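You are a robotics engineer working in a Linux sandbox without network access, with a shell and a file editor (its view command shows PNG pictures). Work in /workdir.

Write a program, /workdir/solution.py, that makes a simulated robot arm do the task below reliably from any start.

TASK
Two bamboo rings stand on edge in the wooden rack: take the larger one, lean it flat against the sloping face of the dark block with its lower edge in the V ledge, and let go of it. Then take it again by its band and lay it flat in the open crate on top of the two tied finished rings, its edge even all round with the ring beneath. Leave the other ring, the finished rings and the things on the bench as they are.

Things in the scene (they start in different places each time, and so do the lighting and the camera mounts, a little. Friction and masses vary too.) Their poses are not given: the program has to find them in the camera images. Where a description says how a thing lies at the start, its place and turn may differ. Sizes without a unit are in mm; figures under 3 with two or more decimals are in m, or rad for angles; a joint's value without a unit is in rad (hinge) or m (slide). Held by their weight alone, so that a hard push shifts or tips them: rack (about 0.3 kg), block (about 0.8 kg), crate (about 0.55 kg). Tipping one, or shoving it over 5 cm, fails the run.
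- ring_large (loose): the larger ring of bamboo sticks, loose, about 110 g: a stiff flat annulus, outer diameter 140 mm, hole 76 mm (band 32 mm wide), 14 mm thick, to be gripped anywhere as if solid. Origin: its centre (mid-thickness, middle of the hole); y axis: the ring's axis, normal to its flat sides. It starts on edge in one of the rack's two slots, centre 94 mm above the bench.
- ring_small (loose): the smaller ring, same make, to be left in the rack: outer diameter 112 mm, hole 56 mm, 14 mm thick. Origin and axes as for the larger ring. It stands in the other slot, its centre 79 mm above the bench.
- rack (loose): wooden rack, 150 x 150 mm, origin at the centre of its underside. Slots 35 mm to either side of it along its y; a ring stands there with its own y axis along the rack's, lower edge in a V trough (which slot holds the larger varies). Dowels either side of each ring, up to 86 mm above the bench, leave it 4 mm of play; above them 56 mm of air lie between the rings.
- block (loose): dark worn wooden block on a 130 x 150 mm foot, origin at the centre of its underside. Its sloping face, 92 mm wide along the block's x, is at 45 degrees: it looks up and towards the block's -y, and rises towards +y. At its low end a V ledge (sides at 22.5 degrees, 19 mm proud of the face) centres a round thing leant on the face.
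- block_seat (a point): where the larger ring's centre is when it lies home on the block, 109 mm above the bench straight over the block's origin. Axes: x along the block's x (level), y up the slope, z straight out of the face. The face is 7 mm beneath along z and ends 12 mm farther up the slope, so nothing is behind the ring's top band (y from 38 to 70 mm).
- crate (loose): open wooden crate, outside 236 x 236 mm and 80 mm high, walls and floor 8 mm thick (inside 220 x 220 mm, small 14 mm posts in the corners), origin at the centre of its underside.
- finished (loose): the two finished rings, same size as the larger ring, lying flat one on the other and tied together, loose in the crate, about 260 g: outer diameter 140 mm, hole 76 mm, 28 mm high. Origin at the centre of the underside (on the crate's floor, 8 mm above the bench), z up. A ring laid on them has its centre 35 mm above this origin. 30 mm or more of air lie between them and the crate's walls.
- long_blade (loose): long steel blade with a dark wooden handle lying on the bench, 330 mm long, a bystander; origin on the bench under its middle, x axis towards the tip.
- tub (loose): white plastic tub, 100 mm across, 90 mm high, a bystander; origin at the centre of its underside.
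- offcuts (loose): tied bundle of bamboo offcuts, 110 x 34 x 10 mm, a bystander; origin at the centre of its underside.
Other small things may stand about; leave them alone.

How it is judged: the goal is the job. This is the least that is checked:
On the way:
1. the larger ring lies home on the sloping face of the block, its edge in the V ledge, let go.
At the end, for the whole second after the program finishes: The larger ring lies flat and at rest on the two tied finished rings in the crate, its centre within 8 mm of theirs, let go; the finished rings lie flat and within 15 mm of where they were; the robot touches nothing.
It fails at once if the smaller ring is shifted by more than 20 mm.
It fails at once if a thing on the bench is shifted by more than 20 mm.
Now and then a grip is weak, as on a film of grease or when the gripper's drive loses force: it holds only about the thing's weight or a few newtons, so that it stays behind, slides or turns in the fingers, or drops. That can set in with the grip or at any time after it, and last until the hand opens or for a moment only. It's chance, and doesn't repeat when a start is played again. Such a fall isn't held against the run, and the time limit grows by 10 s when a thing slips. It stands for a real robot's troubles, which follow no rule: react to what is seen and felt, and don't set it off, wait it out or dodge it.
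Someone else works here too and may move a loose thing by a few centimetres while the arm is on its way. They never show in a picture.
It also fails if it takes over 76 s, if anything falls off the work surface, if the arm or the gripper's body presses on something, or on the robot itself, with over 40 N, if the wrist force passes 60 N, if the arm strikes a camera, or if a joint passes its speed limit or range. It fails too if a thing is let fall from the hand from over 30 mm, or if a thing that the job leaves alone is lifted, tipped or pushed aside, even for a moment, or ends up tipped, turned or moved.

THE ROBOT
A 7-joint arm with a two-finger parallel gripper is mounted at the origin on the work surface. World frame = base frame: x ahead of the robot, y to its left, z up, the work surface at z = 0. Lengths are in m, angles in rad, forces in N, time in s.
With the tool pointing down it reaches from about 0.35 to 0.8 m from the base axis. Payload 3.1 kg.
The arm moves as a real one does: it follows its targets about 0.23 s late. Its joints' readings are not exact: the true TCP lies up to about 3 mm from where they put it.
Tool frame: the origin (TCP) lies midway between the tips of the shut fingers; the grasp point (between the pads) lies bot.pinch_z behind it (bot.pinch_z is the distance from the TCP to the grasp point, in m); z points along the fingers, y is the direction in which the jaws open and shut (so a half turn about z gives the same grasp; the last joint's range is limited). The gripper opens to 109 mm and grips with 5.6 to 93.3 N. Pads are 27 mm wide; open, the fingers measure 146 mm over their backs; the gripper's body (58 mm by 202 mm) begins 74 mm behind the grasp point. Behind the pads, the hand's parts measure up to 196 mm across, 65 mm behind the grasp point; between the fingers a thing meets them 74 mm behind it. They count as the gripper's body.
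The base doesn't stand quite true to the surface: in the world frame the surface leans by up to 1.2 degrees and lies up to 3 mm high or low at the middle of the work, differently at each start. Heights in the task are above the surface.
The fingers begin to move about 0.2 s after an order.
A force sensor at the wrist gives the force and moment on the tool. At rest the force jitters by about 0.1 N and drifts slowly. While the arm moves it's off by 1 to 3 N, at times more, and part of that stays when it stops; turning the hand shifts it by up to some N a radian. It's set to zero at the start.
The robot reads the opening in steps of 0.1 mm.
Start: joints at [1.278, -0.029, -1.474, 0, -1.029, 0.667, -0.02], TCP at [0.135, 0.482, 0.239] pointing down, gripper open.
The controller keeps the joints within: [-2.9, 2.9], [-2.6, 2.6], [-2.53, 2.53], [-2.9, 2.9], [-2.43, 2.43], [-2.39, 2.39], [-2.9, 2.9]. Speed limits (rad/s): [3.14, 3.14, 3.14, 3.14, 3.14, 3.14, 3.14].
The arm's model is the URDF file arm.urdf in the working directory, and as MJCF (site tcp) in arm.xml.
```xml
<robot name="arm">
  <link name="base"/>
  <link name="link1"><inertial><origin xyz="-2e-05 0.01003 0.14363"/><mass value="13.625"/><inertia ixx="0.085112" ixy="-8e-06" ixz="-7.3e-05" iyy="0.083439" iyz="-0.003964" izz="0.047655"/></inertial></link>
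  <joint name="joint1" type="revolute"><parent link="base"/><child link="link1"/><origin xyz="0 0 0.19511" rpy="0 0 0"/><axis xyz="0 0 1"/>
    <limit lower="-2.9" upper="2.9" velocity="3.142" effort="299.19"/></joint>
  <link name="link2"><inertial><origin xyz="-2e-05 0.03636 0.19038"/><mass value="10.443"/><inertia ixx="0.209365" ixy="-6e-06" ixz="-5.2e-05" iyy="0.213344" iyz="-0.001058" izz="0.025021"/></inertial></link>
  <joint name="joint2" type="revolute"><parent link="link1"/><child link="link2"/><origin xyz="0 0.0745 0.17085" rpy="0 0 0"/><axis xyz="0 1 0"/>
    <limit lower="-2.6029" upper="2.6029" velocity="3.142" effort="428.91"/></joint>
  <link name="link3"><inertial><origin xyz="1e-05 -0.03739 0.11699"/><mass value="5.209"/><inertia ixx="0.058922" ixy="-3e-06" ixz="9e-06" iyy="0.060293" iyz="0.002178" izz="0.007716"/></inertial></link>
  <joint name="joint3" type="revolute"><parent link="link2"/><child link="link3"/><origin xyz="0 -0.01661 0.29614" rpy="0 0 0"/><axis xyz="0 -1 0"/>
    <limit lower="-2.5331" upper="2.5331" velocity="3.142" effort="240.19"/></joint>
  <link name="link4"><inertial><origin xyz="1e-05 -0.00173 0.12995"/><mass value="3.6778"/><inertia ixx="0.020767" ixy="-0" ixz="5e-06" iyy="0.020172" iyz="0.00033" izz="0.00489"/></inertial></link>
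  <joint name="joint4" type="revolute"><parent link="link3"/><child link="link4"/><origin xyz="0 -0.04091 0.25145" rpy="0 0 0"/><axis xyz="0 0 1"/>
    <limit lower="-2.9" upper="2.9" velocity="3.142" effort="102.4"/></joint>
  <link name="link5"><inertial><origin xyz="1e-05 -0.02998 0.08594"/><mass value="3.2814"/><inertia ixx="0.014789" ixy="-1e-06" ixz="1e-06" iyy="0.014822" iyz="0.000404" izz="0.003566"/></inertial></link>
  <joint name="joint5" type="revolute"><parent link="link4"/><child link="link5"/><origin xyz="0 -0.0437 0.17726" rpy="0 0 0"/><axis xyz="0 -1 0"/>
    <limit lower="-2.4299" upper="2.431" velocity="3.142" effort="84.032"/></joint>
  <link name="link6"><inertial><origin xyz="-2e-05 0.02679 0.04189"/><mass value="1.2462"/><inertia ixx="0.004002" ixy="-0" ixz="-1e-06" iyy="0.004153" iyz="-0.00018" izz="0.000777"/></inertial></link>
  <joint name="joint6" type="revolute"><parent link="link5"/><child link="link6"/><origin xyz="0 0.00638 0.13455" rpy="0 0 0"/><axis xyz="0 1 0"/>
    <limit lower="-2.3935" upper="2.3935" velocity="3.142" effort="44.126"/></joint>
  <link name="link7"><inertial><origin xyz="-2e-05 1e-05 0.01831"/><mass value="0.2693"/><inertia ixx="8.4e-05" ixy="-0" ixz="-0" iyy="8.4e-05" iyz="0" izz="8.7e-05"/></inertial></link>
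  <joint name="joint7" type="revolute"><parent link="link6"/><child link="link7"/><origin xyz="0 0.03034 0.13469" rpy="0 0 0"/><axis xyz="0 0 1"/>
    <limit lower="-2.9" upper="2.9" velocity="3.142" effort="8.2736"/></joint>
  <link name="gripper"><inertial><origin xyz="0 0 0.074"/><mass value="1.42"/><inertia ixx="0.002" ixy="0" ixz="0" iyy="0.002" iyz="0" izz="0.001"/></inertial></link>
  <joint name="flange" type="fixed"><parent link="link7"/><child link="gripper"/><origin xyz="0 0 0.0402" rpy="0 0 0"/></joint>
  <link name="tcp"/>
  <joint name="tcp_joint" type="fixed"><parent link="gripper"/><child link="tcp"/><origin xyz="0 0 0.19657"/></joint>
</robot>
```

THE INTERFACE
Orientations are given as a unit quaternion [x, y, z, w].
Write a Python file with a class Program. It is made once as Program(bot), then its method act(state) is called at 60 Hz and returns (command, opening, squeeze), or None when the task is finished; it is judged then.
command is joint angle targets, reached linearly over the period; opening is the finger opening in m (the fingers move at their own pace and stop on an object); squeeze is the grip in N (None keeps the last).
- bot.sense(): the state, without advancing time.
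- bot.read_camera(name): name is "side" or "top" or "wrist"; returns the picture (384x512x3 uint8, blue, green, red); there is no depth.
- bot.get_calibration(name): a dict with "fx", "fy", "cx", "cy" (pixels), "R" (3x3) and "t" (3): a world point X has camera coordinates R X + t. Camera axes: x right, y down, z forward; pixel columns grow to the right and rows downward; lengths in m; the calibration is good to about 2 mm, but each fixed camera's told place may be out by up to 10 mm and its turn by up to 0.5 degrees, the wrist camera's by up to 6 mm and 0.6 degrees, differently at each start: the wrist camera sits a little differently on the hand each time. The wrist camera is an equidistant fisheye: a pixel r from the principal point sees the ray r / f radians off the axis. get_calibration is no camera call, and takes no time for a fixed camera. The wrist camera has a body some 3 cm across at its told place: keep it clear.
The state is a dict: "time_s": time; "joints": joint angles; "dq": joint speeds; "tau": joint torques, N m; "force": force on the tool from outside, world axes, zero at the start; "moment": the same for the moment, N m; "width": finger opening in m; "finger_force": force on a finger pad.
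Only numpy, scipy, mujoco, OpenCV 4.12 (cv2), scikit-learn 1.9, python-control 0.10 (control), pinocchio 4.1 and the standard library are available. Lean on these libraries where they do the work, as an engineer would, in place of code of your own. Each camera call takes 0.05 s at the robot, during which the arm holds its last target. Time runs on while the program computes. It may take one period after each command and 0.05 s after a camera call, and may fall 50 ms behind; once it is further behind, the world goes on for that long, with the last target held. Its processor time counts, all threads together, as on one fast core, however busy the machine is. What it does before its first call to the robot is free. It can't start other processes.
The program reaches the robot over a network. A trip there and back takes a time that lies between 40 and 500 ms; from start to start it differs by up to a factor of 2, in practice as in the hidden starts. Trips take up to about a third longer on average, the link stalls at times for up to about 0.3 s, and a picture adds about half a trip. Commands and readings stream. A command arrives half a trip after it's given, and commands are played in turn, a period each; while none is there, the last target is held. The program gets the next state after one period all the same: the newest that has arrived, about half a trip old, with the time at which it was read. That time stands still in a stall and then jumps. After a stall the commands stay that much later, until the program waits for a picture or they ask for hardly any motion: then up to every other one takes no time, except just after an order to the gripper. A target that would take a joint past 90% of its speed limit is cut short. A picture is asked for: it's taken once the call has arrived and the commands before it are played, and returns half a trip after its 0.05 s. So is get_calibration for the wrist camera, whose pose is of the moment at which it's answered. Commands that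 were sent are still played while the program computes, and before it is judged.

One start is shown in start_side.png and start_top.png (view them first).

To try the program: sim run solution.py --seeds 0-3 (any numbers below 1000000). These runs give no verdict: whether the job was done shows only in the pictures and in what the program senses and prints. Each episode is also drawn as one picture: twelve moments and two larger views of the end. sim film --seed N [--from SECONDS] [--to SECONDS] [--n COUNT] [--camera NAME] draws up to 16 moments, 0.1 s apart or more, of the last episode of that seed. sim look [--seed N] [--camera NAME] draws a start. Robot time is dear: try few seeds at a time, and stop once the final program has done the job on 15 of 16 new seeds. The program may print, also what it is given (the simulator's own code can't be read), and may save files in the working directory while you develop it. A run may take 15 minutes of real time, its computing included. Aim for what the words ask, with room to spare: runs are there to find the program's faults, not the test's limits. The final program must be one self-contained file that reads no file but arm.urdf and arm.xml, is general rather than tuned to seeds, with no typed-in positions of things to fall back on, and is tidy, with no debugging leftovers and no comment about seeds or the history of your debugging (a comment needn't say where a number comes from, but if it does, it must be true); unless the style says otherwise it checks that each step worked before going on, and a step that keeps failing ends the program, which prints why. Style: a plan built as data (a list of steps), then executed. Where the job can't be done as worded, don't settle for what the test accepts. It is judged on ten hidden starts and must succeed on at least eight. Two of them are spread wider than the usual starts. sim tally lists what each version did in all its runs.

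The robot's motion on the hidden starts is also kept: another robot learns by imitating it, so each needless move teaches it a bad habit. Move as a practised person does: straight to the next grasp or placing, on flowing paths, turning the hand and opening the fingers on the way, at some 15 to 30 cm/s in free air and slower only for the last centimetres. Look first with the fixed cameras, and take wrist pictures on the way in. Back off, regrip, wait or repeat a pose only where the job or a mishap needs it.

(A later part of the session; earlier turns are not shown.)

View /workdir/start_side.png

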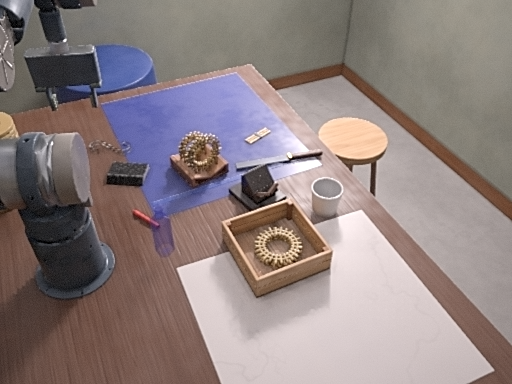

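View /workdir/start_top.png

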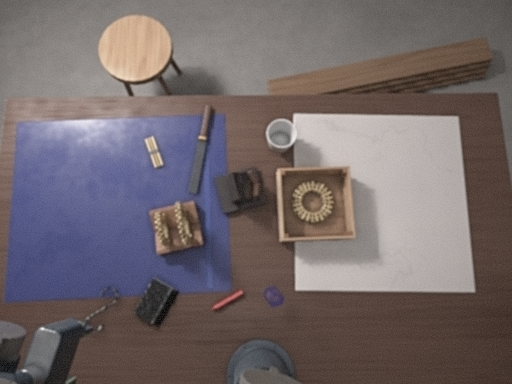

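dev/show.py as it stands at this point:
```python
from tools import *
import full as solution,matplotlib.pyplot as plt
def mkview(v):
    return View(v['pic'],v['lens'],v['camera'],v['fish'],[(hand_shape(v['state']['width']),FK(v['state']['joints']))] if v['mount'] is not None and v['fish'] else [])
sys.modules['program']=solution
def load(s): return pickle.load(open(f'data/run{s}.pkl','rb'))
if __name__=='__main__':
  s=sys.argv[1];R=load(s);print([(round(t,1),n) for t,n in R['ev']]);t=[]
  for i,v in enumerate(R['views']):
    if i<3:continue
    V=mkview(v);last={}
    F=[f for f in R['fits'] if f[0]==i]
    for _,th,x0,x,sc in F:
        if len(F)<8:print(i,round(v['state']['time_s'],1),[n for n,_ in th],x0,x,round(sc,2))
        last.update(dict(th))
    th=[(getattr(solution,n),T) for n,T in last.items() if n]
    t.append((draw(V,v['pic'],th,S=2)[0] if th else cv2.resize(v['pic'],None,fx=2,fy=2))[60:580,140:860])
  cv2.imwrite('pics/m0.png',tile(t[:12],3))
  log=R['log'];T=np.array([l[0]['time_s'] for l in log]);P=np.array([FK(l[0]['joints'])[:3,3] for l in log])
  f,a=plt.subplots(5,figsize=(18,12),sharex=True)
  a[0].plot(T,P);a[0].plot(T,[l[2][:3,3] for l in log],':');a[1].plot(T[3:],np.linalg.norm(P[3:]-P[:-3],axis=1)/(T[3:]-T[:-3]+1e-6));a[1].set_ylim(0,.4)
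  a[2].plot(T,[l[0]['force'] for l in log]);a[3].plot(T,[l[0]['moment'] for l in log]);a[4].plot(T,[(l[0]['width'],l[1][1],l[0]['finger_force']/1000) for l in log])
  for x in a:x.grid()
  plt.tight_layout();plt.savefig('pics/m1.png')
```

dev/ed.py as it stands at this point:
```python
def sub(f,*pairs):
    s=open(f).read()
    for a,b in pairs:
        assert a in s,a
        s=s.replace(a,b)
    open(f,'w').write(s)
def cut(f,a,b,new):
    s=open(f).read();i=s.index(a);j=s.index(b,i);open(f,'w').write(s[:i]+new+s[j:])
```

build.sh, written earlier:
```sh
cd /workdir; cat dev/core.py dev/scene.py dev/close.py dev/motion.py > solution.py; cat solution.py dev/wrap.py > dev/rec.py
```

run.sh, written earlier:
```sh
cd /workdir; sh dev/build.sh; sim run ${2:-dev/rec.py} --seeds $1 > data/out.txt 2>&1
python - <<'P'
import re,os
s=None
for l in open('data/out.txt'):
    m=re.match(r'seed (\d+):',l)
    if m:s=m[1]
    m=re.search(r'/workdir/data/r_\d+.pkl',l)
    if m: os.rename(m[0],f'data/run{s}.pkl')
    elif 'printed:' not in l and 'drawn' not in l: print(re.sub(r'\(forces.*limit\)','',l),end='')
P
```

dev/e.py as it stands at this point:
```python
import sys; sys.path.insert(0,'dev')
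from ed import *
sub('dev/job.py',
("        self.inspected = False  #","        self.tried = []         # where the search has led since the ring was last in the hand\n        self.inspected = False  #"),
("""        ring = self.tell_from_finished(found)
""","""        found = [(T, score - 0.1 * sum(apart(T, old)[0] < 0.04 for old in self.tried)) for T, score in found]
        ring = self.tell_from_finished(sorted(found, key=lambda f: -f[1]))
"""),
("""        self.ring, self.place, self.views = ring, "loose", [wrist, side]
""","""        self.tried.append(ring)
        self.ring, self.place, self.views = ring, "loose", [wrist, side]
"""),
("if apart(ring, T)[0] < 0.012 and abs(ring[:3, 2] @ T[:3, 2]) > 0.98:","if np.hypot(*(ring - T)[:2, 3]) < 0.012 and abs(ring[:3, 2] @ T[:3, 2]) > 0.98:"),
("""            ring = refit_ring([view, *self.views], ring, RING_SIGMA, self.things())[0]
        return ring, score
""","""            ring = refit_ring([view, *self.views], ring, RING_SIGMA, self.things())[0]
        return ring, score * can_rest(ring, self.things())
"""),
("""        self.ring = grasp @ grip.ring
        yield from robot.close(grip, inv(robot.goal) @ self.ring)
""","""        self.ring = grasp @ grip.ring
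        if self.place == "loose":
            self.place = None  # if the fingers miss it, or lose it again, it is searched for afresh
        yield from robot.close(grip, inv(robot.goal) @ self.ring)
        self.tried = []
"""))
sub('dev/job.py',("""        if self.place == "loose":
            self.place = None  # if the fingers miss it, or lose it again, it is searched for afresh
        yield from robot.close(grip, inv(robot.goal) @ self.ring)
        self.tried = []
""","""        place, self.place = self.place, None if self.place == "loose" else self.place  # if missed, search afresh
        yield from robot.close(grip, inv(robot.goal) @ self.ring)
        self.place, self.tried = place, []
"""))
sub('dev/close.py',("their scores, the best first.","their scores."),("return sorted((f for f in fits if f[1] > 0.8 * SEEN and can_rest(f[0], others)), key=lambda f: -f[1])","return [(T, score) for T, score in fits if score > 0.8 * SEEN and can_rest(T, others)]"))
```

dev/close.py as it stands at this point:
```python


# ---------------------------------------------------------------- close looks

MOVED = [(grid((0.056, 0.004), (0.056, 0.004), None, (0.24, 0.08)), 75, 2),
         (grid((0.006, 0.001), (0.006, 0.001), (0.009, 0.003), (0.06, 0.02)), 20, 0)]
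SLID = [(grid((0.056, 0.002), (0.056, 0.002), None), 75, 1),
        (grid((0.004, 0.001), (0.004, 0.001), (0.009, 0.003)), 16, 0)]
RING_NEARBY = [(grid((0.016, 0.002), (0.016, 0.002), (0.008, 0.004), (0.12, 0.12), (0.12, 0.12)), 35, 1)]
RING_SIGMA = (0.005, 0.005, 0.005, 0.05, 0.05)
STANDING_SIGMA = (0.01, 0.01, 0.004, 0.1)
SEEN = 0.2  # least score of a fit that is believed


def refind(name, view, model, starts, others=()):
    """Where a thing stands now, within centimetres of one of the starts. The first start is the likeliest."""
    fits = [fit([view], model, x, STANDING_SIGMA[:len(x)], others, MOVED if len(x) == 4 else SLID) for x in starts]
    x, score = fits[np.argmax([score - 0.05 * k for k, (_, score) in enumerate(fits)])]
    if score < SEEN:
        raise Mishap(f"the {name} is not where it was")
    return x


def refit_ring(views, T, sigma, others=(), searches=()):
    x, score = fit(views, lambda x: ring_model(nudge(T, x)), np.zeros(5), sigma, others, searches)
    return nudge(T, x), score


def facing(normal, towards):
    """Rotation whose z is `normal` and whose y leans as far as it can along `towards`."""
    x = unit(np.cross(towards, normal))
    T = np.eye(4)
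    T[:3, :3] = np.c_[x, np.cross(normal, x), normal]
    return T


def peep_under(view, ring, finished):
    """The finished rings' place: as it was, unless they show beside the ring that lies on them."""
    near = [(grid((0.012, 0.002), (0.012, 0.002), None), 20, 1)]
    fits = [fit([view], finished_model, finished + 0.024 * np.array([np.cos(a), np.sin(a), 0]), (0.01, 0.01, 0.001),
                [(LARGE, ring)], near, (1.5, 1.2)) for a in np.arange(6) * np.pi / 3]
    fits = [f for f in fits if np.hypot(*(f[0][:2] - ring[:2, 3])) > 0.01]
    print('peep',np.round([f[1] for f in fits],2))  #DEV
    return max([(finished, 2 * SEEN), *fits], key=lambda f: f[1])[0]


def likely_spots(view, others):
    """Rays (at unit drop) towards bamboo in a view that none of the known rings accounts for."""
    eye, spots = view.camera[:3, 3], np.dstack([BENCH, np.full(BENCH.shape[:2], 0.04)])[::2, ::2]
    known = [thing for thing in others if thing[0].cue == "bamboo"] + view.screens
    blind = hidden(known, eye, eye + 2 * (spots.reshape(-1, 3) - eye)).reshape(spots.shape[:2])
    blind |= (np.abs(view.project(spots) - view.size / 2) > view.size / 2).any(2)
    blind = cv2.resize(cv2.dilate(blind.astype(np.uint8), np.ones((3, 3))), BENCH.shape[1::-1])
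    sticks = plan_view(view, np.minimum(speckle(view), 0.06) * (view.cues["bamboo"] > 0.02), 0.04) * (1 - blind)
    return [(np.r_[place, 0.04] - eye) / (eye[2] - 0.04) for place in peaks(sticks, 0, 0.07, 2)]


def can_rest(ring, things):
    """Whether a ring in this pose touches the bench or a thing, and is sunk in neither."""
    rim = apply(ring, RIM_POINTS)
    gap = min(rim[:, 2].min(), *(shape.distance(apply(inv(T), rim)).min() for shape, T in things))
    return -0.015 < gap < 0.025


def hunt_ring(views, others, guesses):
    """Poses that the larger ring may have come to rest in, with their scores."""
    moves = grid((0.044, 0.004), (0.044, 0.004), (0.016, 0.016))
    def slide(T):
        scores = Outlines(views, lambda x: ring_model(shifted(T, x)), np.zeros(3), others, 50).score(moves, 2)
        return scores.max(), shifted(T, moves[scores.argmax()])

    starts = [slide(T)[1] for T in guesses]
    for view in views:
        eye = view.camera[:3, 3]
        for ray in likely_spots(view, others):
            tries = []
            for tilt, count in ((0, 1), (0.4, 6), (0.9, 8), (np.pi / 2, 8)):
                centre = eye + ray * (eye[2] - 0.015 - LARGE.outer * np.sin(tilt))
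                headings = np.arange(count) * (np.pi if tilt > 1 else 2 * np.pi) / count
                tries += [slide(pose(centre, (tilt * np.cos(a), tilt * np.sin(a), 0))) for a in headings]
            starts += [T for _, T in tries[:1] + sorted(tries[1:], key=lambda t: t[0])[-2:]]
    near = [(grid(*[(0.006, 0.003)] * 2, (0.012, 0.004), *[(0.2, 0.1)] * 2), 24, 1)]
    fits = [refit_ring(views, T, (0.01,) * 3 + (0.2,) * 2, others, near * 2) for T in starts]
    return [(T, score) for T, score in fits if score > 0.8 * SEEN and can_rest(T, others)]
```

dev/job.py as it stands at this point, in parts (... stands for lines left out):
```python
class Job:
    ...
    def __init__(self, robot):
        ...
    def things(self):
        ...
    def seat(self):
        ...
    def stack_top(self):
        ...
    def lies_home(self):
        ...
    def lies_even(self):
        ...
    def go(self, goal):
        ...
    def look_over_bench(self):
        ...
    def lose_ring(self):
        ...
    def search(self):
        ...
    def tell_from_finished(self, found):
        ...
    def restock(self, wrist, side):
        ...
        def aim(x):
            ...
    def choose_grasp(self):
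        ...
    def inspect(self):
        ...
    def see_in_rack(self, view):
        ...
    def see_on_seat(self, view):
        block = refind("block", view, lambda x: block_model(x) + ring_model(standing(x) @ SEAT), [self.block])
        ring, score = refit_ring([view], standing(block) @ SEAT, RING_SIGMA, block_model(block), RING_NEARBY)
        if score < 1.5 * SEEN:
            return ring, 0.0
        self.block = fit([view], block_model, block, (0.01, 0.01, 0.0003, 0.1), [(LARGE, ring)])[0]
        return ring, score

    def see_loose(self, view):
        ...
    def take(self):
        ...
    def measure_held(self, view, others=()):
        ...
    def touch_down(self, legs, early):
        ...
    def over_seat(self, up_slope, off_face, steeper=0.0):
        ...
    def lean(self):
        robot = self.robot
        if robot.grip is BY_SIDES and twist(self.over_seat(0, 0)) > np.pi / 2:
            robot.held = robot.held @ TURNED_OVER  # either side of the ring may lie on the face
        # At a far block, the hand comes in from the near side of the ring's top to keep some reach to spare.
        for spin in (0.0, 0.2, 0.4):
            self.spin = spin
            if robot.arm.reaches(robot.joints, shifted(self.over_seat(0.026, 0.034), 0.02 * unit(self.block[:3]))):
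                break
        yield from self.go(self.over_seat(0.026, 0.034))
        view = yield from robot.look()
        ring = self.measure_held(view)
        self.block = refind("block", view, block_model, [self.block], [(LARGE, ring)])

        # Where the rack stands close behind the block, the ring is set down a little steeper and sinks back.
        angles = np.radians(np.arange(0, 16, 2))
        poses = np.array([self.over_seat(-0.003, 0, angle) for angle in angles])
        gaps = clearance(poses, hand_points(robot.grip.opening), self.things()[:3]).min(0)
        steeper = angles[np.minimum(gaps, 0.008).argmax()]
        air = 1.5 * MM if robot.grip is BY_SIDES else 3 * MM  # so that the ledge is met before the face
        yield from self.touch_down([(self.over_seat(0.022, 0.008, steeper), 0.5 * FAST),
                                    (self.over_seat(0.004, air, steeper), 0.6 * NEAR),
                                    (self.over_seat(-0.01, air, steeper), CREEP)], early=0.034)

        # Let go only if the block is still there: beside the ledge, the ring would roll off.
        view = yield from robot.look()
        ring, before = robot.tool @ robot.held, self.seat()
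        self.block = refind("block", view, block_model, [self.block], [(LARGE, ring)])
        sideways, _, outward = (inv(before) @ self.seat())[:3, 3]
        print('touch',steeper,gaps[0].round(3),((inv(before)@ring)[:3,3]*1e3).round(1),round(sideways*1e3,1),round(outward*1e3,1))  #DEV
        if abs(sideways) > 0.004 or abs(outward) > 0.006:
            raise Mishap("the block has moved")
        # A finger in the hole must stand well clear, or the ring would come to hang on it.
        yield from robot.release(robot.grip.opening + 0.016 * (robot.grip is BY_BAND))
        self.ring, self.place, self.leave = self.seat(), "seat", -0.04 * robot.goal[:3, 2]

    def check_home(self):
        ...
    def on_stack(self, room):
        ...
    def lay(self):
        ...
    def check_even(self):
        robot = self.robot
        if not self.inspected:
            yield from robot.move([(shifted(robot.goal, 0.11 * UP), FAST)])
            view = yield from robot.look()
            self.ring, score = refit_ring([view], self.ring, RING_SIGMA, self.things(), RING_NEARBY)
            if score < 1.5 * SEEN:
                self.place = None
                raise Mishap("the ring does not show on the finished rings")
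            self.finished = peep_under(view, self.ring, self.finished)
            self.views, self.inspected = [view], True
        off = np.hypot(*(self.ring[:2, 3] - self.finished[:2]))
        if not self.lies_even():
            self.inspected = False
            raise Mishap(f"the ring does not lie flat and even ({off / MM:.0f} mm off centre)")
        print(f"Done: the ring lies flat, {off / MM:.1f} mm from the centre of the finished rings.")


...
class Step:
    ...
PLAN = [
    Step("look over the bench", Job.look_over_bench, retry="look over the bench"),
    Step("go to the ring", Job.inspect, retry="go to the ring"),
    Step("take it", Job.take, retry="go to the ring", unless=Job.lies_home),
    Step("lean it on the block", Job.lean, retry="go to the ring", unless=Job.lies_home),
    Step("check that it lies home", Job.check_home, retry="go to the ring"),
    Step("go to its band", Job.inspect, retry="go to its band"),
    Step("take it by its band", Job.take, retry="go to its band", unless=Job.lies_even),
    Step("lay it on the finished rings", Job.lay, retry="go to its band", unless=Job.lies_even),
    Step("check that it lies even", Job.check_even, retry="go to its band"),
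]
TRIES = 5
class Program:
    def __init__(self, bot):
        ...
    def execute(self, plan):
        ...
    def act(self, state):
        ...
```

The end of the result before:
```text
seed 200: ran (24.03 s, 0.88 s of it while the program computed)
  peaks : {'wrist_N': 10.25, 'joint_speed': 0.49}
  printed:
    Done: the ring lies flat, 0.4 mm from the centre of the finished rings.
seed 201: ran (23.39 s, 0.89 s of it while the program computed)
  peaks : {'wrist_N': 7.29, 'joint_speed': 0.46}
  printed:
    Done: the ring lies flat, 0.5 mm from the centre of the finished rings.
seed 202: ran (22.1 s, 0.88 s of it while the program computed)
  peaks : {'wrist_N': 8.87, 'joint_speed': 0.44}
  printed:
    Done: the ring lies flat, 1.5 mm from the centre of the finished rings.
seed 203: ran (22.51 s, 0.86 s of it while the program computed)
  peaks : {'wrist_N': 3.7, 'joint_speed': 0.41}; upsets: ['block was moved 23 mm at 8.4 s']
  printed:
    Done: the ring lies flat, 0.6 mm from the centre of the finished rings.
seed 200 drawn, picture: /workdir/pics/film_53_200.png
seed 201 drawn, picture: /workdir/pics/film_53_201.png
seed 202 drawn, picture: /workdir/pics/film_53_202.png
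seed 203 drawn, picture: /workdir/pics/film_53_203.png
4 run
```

```bash
cd /workdir; sim run solution.py --seeds 204-207 | sed 's/(forces.*limit)//'
```

```text
seed 204: ran (22.68 s, 0.81 s of it while the program computed)
  peaks : {'wrist_N': 12.36, 'joint_speed': 0.42}
  printed:
    Done: the ring lies flat, 0.3 mm from the centre of the finished rings.
seed 205: ran (28.98 s, 0.97 s of it while the program computed)
  peaks : {'wrist_N': 15.91, 'joint_speed': 0.43}; upsets: ['block was moved 21 mm at 7.9 s']
  printed:
    13.5 s, check that it lies home: the ring does not lie home on the block.
    Done: the ring lies flat, 0.4 mm from the centre of the finished rings.
seed 206: ran (24.16 s, 0.85 s of it while the program computed)
  peaks : {'wrist_N': 7.28, 'joint_speed': 0.47}; upsets: ['block was moved 22 mm at 8.9 s']
  printed:
    Done: the ring lies flat, 1.2 mm from the centre of the finished rings.
seed 207: ran (22.18 s, 0.92 s of it while the program computed)
  peaks : {'wrist_N': 7.39, 'joint_speed': 0.4}; upsets: ['block was moved 16 mm at 5.0 s']
  printed:
    Done: the ring lies flat, 0.9 mm from the centre of the finished rings.
seed 204 drawn, picture: /workdir/pics/film_57_204.png
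seed 205 drawn, picture: /workdir/pics/film_57_205.png
seed 206 drawn, picture: /workdir/pics/film_57_206.png
seed 207 drawn, picture: /workdir/pics/film_57_207.png
4 run
```

```bash
cd /workdir; sim film --seed 205 --from 8 --to 21 --n 16 --camera wrist
```

```text
picture: /workdir/pics/part_7_205.png
```

View /workdir/pics/part_7_205.png

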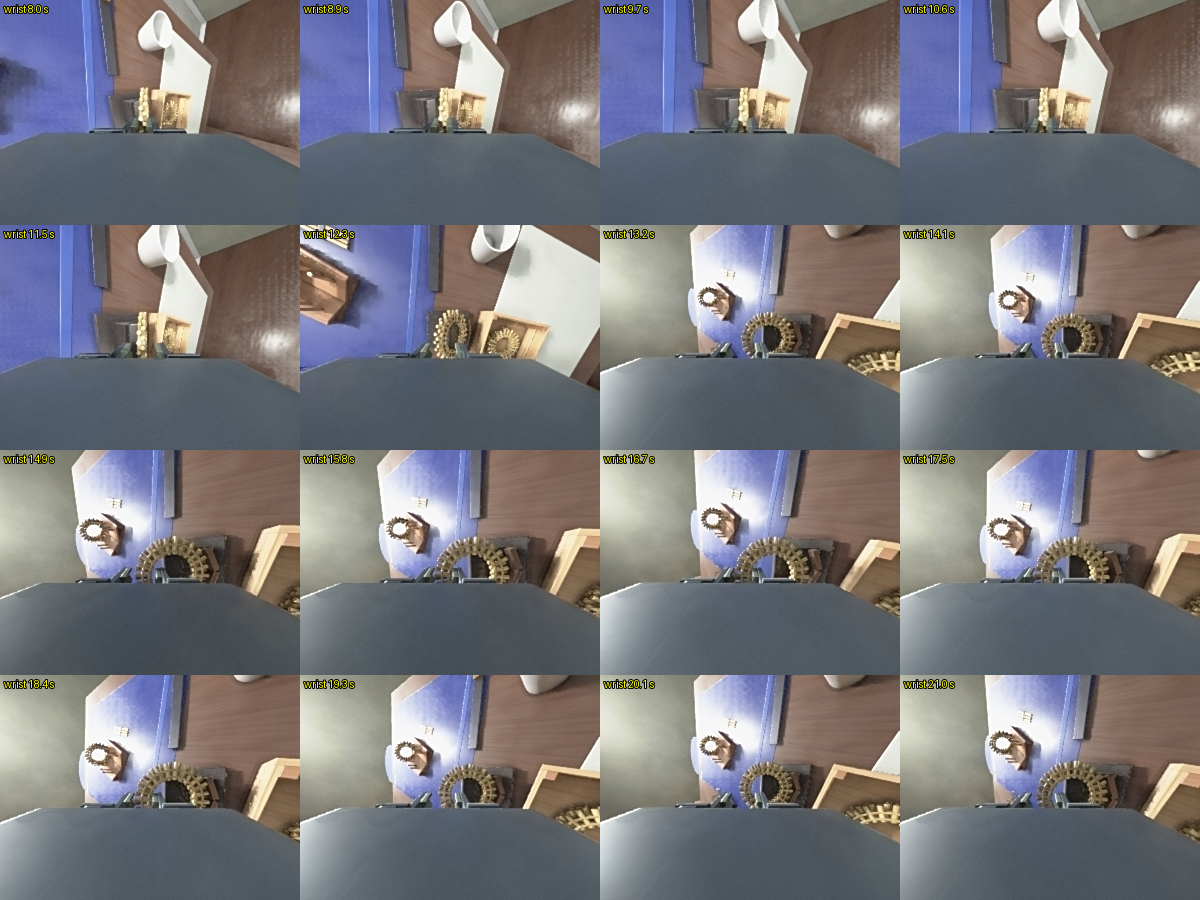

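```bash
cd /workdir; sh dev/run.sh 205; python dev/show.py 205 | head -20; cat > dev/t8.py <<'E'
from show import *
for s in [205,102,104,105,106,*range(2,16)]:
  R=load(s)
  for i,v in enumerate(R['views']):
    F=[f for f in R['fits'] if f[0]==i]
    if F and [n for n,_ in F[0][1]][:2]==['BLOCK','LARGE']:
      J=Job(None);vars(J).update(v['job']);T,sc=J.see_on_seat(mkview(v));o=inv(J.seat())@T
      print(s,i,(o[:3,3]*1e3).round(1),np.degrees(rotvec(o[:3,:3])).round(1),round(sc,2),round(Outlines([mkview(v)],block_model,J.block,[(LARGE,T)],10).score(np.zeros((1,4)),1)[0],2))
E
python dev/t8.py
```

View /workdir/pics/m0.png

```text
seed 205: ran (22.79 s, 0.98 s of it while the program computed)
  peaks : {'wrist_N': 22.67, 'joint_speed': 0.43}; upsets: ['block was moved 21 mm at 8.2 s']
    touch 0.0 0.03 [ 0.1 -9.2  1.7] 0.7 -1.6
    seat [ 0.6 -0.5 -5.8]
    laid [-0.  -0.2  9.8]
    peep []
    Done: the ring lies flat, 0.3 mm from the centre of the finished rings.
1 run
[(0.0, 'look over the bench'), (0.4, 'go to the ring'), (3.8, 'take it'), (5.8, 'lean it on the block'), (11.8, 'check that it lies home'), (14.2, 'go to its band'), (14.2, 'take it by its band'), (15.9, 'lay it on the finished rings'), (20.0, 'check that it lies even')]
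3 3.8 ['RACK', 'LARGE', 'SMALL'] [ 0.5476  0.418  -0.     -0.382 ] [ 0.546   0.4178  0.0032 -0.383 ] 0.52
3 3.8 ['RACK', 'LARGE', 'SMALL'] [ 0.5476  0.418  -0.      2.7596] [0.5468 0.4178 0.0103 2.7576] 0.39
3 3.8 ['LARGE', 'LARGE_HOOPS'] [0. 0. 0. 0. 0.] [ 0.0003 -0.0001 -0.0003  0.007  -0.0033] 0.47
4 8.8 ['LARGE', 'LARGE_HOOPS'] [0. 0. 0. 0. 0.] [-0.0006  0.     -0.      0.0004  0.0002] 0.37
4 8.8 ['BLOCK'] [ 0.4921  0.0616 -0.0002  0.1642] [0.491  0.0414 0.0108 0.1945] 0.42
5 11.4 ['BLOCK'] [0.491  0.0414 0.0108 0.1945] [0.4917 0.0411 0.0081 0.1898] 0.43
6 14.2 ['BLOCK', 'LARGE', 'LARGE_HOOPS'] [0.4917 0.0411 0.0081 0.1898] [0.4903 0.0336 0.0043 0.2042] 0.44
6 14.2 ['LARGE', 'LARGE_HOOPS'] [0. 0. 0. 0. 0.] [-0.0003 -0.0009 -0.0054 -0.1056 -0.01  ] 0.46
6 14.2 ['BLOCK'] [0.4903 0.0336 0.0043 0.2042] [0.4895 0.0328 0.0043 0.219 ] 0.44
7 17.9 ['LARGE', 'LARGE_HOOPS'] [0. 0. 0. 0. 0.] [0.0003 0.002  0.0048 0.1036 0.0536] 0.56
7 17.9 ['FINISHED', 'FINISHED_HOOPS'] [ 0.4615 -0.1944  0.    ] [ 0.4673 -0.1994  0.0014] 0.57
7 17.9 ['CRATE'] [ 0.4613 -0.187   0.     -1.5736] [ 0.4623 -0.1935  0.0014 -1.5864] 0.43
8 21.3 ['LARGE', 'LARGE_HOOPS'] [0. 0. 0. 0. 0.] [-0.0003  0.0002  0.0039  0.0457 -0.0022] 0.6
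8 21.3 ['FINISHED', 'FINISHED_HOOPS'] [ 0.4913 -0.1994  0.0014] [ 0.4694 -0.1957  0.0014] 0.29
8 21.3 ['FINISHED', 'FINISHED_HOOPS'] [ 0.4793 -0.1786  0.0014] [ 0.4668 -0.1899  0.0012] 0.24
8 21.3 ['FINISHED', 'FINISHED_HOOPS'] [ 0.4553 -0.1786  0.0014] [ 0.4667 -0.19    0.0012] 0.23
8 21.3 ['FINISHED', 'FINISHED_HOOPS'] [ 0.4433 -0.1994  0.0014] [ 0.4615 -0.1985  0.0014] 0.19
8 21.3 ['FINISHED', 'FINISHED_HOOPS'] [ 0.4553 -0.2202  0.0014] [ 0.4643 -0.2049  0.0014] 0.23
8 21.3 ['FINISHED', 'FINISHED_HOOPS'] [ 0.4793 -0.2202  0.0014] [ 0.4661 -0.2042  0.0014] 0.22
205 6 [ 0.6 -0.5 -5.8] [-6.1 -1.1 -0.6] 0.46 0.43
102 6 [ 0.1  1.6 -1.8] [-0.3  0.1 -0.2] 0.58 0.45
104 6 [ 1.6  1.9 -1.1] [ 0.  -0.   0.1] 0.48 0.36
105 6 [ 1.6  1.6 -2.5] [-0.5 -0.7 -1. ] 0.53 0.41
106 6 [ 0.1 -0.1  0.5] [0.3 0.6 0. ] 0.51 0.39
2 6 [-0.8  0.8 -1.3] [-0.   0.  -0.1] 0.49 0.46
3 5 [-0.9  0.5 -1.6] [-0.6  0.   0.2] 0.55 0.48
4 6 [ 2.   0.7 -1.2] [ 0.3  3.9 -1.3] 0.46 0.39
5 6 [-0.4  0.3 -0.3] [1.1 1.6 0.4] 0.55 0.51
5 7 [-0.2  0.6 -0.7] [1.  1.6 0.2] 0.54 0.51
6 6 [-0.8  1.5 -2. ] [ 0.3 -0.  -0. ] 0.54 0.38
7 6 [-0.7  0.6 -0.9] [ 0.4 -0.   0.1] 0.48 0.45
8 8 [ 1.4  0.5 -0.9] [-0.4  0.3 -0.5] 0.48 0.46
8 9 [ 1.3  0.8 -1.1] [-0.5 -0.2 -0.5] 0.48 0.46
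9 8 [ 0.4  0.6 -2.1] [-0.4  1.5 -0.2] 0.48 0.39
10 9 [ 1.8  1.2 -1.5] [ 0.  -0.1 -0.8] 0.54 0.43
11 10 [ 0.1  2.  -2.7] [-0.9  0.1  0.2] 0.49 0.48
12 9 [-2.1  1.3 -2.2] [-0.7  1.6  1.1] 0.52 0.45
13 7 [ 0.2  1.1 -1.8] [-0.2  1.  -0.2] 0.46 0.42
14 7 [ 0.6  0.7 -1.3] [-0.6  0.1 -0. ] 0.53 0.35
15 6 [ 1.9  1.  -1.1] [ 0.6 -0.  -1. ] 0.51 0.41
```

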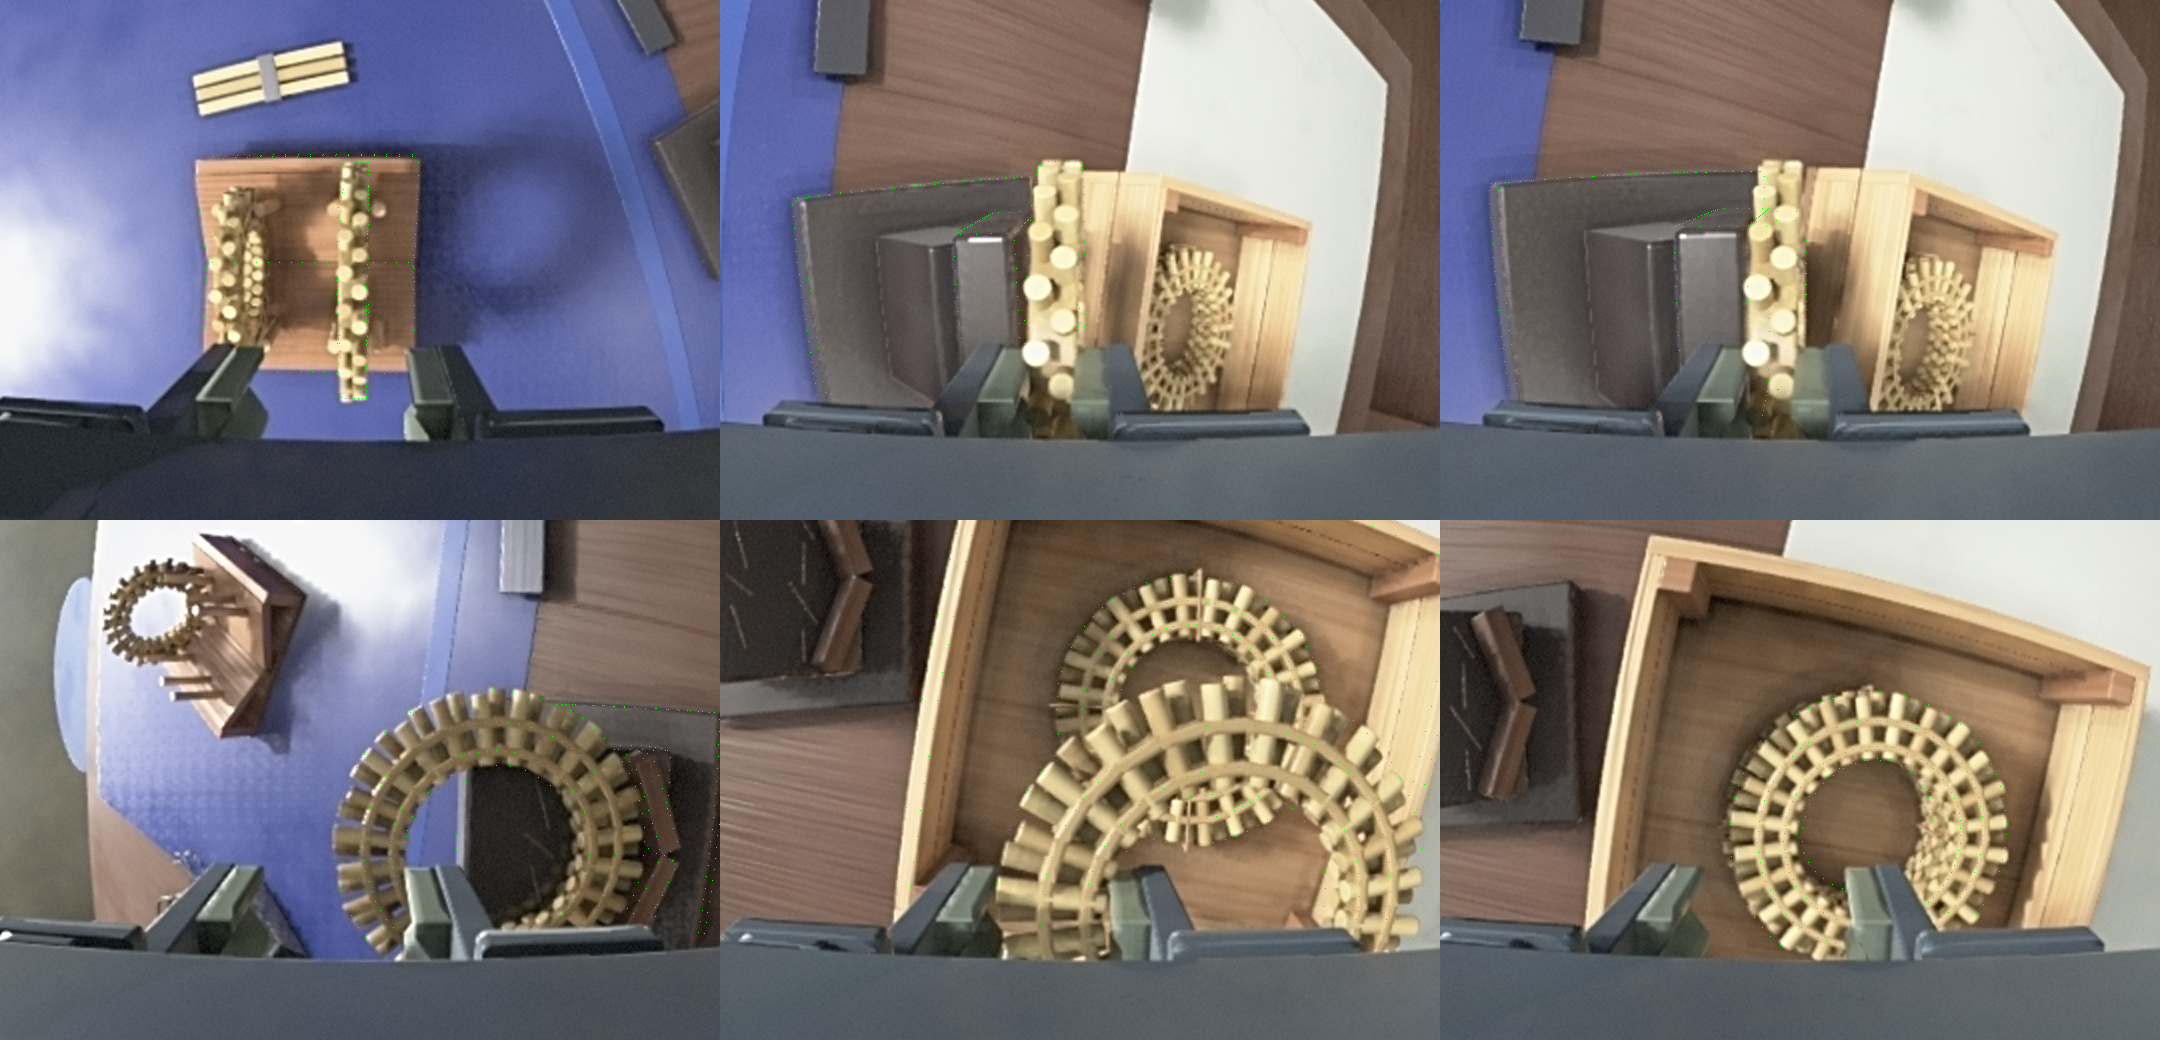

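```bash
cd /workdir; cat > dev/t8.py <<'E'
from show import *
for s in [205,102,104,105,106,*range(2,16)]:
  R=load(s)
  for i,v in enumerate(R['views']):
    F=[f for f in R['fits'] if f[0]==i]
    if F and [n for n,_ in F[0][1]][:2]==['BLOCK','LARGE']:
      V=mkview(v);b=v['job']['block'];M=lambda x: block_model(x) + ring_model(standing(x) @ SEAT)
      b,s0=fit([V],M,b,STANDING_SIGMA,(),MOVED);S=standing(b)@SEAT;out=[]
      for se in (RING_NEARBY,()):
        T,sc=refit_ring([V],S,RING_SIGMA,block_model(b),se);o=inv(S)@T;out+=[(o[:3,3]*1e3).round(1),np.degrees(rotvec(o[:3,:3]))[:2].round(1),round(sc,2)]
      print(s,i,round(s0,2),*out)
E
python dev/t8.py
```

```text
205 6 0.44 [-0.3 -0.9 -5.4] [-6.1 -0.6] 0.46 [-0.1 -0.1 -1. ] [-1.1  0.5] 0.43
102 6 0.55 [-0.1  0.  -0.2] [-0.3  0.2] 0.58 [-0.1  0.  -0.2] [-0.3  0.2] 0.58
104 6 0.45 [0.4 0.2 0.6] [ 0.  -0.1] 0.48 [0.4 0.2 0.6] [ 0.  -0.1] 0.48
105 6 0.5 [-0.  -0.  -0.9] [-0.5  0.2] 0.53 [-0.  -0.  -0.9] [-0.5  0.2] 0.53
106 6 0.49 [0.  0.  0.4] [0.3 0.6] 0.51 [0.  0.  0.4] [0.3 0.6] 0.51
2 6 0.48 [-0.2  0.  -0.6] [-0.   0.1] 0.49 [-0.2  0.  -0.6] [-0.   0.1] 0.49
3 5 0.54 [-0.3 -0.1 -1. ] [-0.6 -0.2] 0.55 [-0.3 -0.1 -1. ] [-0.6 -0.2] 0.55
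4 6 0.44 [-0.2 -0.1 -0.4] [0.3 5.2] 0.46 [ 0.  -0.1 -0.6] [-0.5  1.2] 0.46
5 6 0.55 [-0.1 -0.   0.1] [1.1 1.3] 0.55 [-0.1 -0.   0.1] [1.1 1.3] 0.55
5 7 0.54 [-0.1 -0.  -0.1] [1.  1.4] 0.54 [-0.1 -0.  -0.1] [1.  1.4] 0.54
6 6 0.48 [-0.1  0.  -0.6] [ 0.3 -0. ] 0.54 [-0.1  0.  -0.6] [ 0.3 -0. ] 0.54
7 6 0.48 [-0.1  0.  -0.4] [ 0.4 -0.1] 0.48 [-0.1  0.  -0.4] [ 0.4 -0.1] 0.48
8 8 0.48 [ 0.   0.  -0.4] [-0.4  0.8] 0.48 [ 0.   0.  -0.4] [-0.4  0.8] 0.48
8 9 0.48 [ 0.   0.1 -0.4] [-0.5  0.3] 0.48 [ 0.   0.1 -0.4] [-0.5  0.3] 0.48
9 8 0.46 [-0.2 -0.2 -1.3] [-0.4  1.6] 0.48 [-0.2 -0.2 -1.3] [-0.4  1.6] 0.48
10 9 0.5 [ 0.1  0.1 -0.5] [0.  0.7] 0.54 [ 0.1  0.1 -0.5] [0.  0.7] 0.54
11 10 0.48 [-0.1  0.1 -0.7] [-0.9 -0.1] 0.49 [-0.1  0.1 -0.7] [-0.9 -0.1] 0.49
12 9 0.51 [-0.4 -0.  -0.8] [-0.7  0.5] 0.52 [-0.4 -0.  -0.8] [-0.7  0.5] 0.52
13 7 0.45 [-0.1 -0.1 -0.5] [-0.2  1.2] 0.46 [-0.1 -0.1 -0.5] [-0.2  1.2] 0.46
14 7 0.48 [-0.1 -0.  -0.6] [-0.6  0.2] 0.53 [-0.1 -0.  -0.6] [-0.6  0.2] 0.53
15 6 0.5 [ 0.1 -0.  -0.1] [0.6 1. ] 0.51 [ 0.1 -0.  -0.1] [0.6 1. ] 0.51
```

```bash
cd /workdir; cat > dev/e.py <<'E'
import sys; sys.path.insert(0,'dev')
from ed import *
sub('dev/close.py',("def facing(",'''def check_ring(view, T, others):
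    """A ring that should lie at T. One view tells its tilt poorly, so another pose has to fit clearly better."""
    there, nearby = (refit_ring([view], T, RING_SIGMA, others, searches) for searches in ((), RING_NEARBY))
    return nearby if nearby[1] > there[1] + 0.06 else there


def facing('''))
sub('dev/job.py',("refit_ring([view], standing(block) @ SEAT, RING_SIGMA, block_model(block), RING_NEARBY)","check_ring(view, standing(block) @ SEAT, block_model(block))"),
("refit_ring([view], self.ring, RING_SIGMA, self.things(), RING_NEARBY)","check_ring(view, self.ring, self.things())"),
("(self.over_seat(-0.01, air, steeper), CREEP)], early=0.034)","(self.over_seat(-0.014, air, steeper), CREEP)], early=0.038)"))
E
python dev/e.py; sh dev/build.sh; cat > dev/t9.py <<'E'
from show import *
for s in [205,102,104,105,106,*range(2,16)]:
  R=load(s);v=R['views'][-1];V=mkview(v);J=Job(None);vars(J).update(v['job']);out=[]
  for se in ((),RING_NEARBY):
    T,sc=refit_ring([V],J.ring,RING_SIGMA,J.things(),se);out+=[((T[:3,3]-J.stack_top())*1e3).round(1),round(np.degrees(np.arccos(abs(T[2,2]))),1),round(sc,2)]
  e=[np.linalg.norm((check_ring(V,shifted(J.ring,(d*.7,d*.7,0)),J.things())[0]-T)[:2,3])*1e3 for d in (.003,.006,.01,-.006,-.012)]
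  print(s,*out,np.round(e,1))
E
python dev/t9.py
```

```text
205 [-0.5 -0.1  2.3] 0.4 0.6 [-0.3  0.1  3.9] 2.6 0.6 [0.3 0.3 0.5 0.4 0.5]
102 [ 0.9 -1.2  2.2] 0.3 0.63 [ 0.9 -1.2  2.2] 0.3 0.63 [0.  0.1 0.  0.1 0.2]
104 [-0.3 -1.1  2.7] 0.4 0.63 [-0.2 -1.1  3. ] 0.2 0.63 [0.1 0.  0.4 0.2 0.1]
105 [ 0.2 -0.2  1.2] 0.3 0.64 [ 0.2 -0.2  1.2] 0.3 0.64 [0.  0.  0.4 0.1 0.1]
106 [ 2.  -0.2  1.6] 0.9 0.6 [ 2.  -0.2  1.7] 1.0 0.6 [0.  0.  0.3 0.1 0.1]
2 [ 0.4 -0.9  1.1] 0.7 0.62 [ 0.4 -0.9  1.1] 0.7 0.62 [0.  0.  0.2 0.1 0. ]
3 [ 0.9 -0.3  2.2] 1.1 0.64 [ 0.9 -0.3  2.2] 1.1 0.64 [0.  0.  0.1 0.1 0.2]
4 [ 0.2 -0.3  2. ] 0.6 0.61 [ 0.2 -0.3  2. ] 0.6 0.61 [0.  0.1 0.5 0.1 0.6]
5 [ 0.4 -0.8  1. ] 1.0 0.62 [ 0.4 -0.8  1. ] 1.0 0.62 [0.  0.1 0.2 0.2 0.2]
6 [-0.1 -0.5  1.5] 0.4 0.66 [-0.1 -0.5  1.5] 0.4 0.66 [0.  0.1 0.  0.1 0.1]
7 [ 0.2 -1.2  0.9] 0.9 0.66 [ 0.2 -1.2  0.9] 0.9 0.66 [0.  0.  0.2 0.1 0.2]
8 [ 1.  -1.2  2.1] 0.2 0.64 [ 1.  -1.2  2.1] 0.2 0.64 [0.1 0.1 0.  0.1 0.2]
9 [ 1.1 -0.2  1.4] 0.1 0.59 [ 1.1 -0.1  1.9] 0.3 0.59 [0.1 0.1 0.6 0.2 0.7]
10 [ 0.7 -0.4  1.5] 0.3 0.63 [ 0.7 -0.4  1.5] 0.3 0.63 [0.  0.  0.  0.1 0.5]
11 [-0.8 -1.5  0.6] 0.9 0.66 [-0.8 -1.5  0.6] 0.8 0.66 [0.  0.1 0.3 0.  0. ]
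12 [ 0.5 -0.2  2.2] 0.7 0.61 [ 0.5 -0.2  2.2] 0.7 0.61 [0.  0.1 0.  0.1 0.7]
13 [ 0.2 -0.7  1.2] 0.5 0.65 [ 0.2 -0.7  1.2] 0.5 0.65 [0.  0.1 0.1 0.  0.1]
14 [ 0.7 -0.5  0.9] 0.6 0.57 [ 0.7 -0.5  0.9] 0.6 0.57 [0.  0.  0.1 0.1 0.2]
15 [ 0.5 -0.2  1.7] 0.7 0.6 [ 0.5 -0.2  1.7] 0.7 0.6 [0.  0.  0.  0.  0.1]
```

```bash
cd /workdir; sim run solution.py --seeds 300-303 | sed 's/(forces.*limit)//' | grep -v printed:
```

```text
seed 300: ran (22.91 s, 0.97 s of it while the program computed)
  peaks : {'wrist_N': 5.08, 'joint_speed': 0.4}; upsets: ['block was moved 15 mm at 8.5 s']
    Done: the ring lies flat, 1.1 mm from the centre of the finished rings.
seed 301: ran (11.22 s, 2.04 s of it while the program computed)
  peaks : {'wrist_N': 4.1, 'joint_speed': 0.69}
    3.2 s, go to the ring: the ring is not where it was expected.
    7.1 s, go to the ring: the arm does not reach there.
    8.0 s, go to the ring: the arm does not reach there.
    8.9 s, go to the ring: the arm does not reach there.
    9.8 s, go to the ring: the arm does not reach there.
    Giving up: 'go to the ring' has failed 5 times.
seed 302: ran (27.12 s, 1.07 s of it while the program computed)
  peaks : {'wrist_N': 15.61, 'joint_speed': 0.48}; upsets: ['block was moved 35 mm at 4.7 s']
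    6.6 s, lean it on the block: the ring slipped from the fingers.
    12.5 s, lean it on the block: the ring met something on its way down.
    Done: the ring lies flat, 0.9 mm from the centre of the finished rings.
seed 303: ran (26.43 s, 1.03 s of it while the program computed)
  peaks : {'wrist_N': 5.1, 'joint_speed': 0.45}
    16.0 s, lay it on the finished rings: the ring slipped from the fingers.
    Done: the ring lies flat, 0.7 mm from the centre of the finished rings.
seed 300 drawn, picture: /workdir/pics/film_62_300.png
seed 301 drawn, picture: /workdir/pics/film_62_301.png
seed 302 drawn, picture: /workdir/pics/film_62_302.png
seed 303 drawn, picture: /workdir/pics/film_62_303.png
4 run
```

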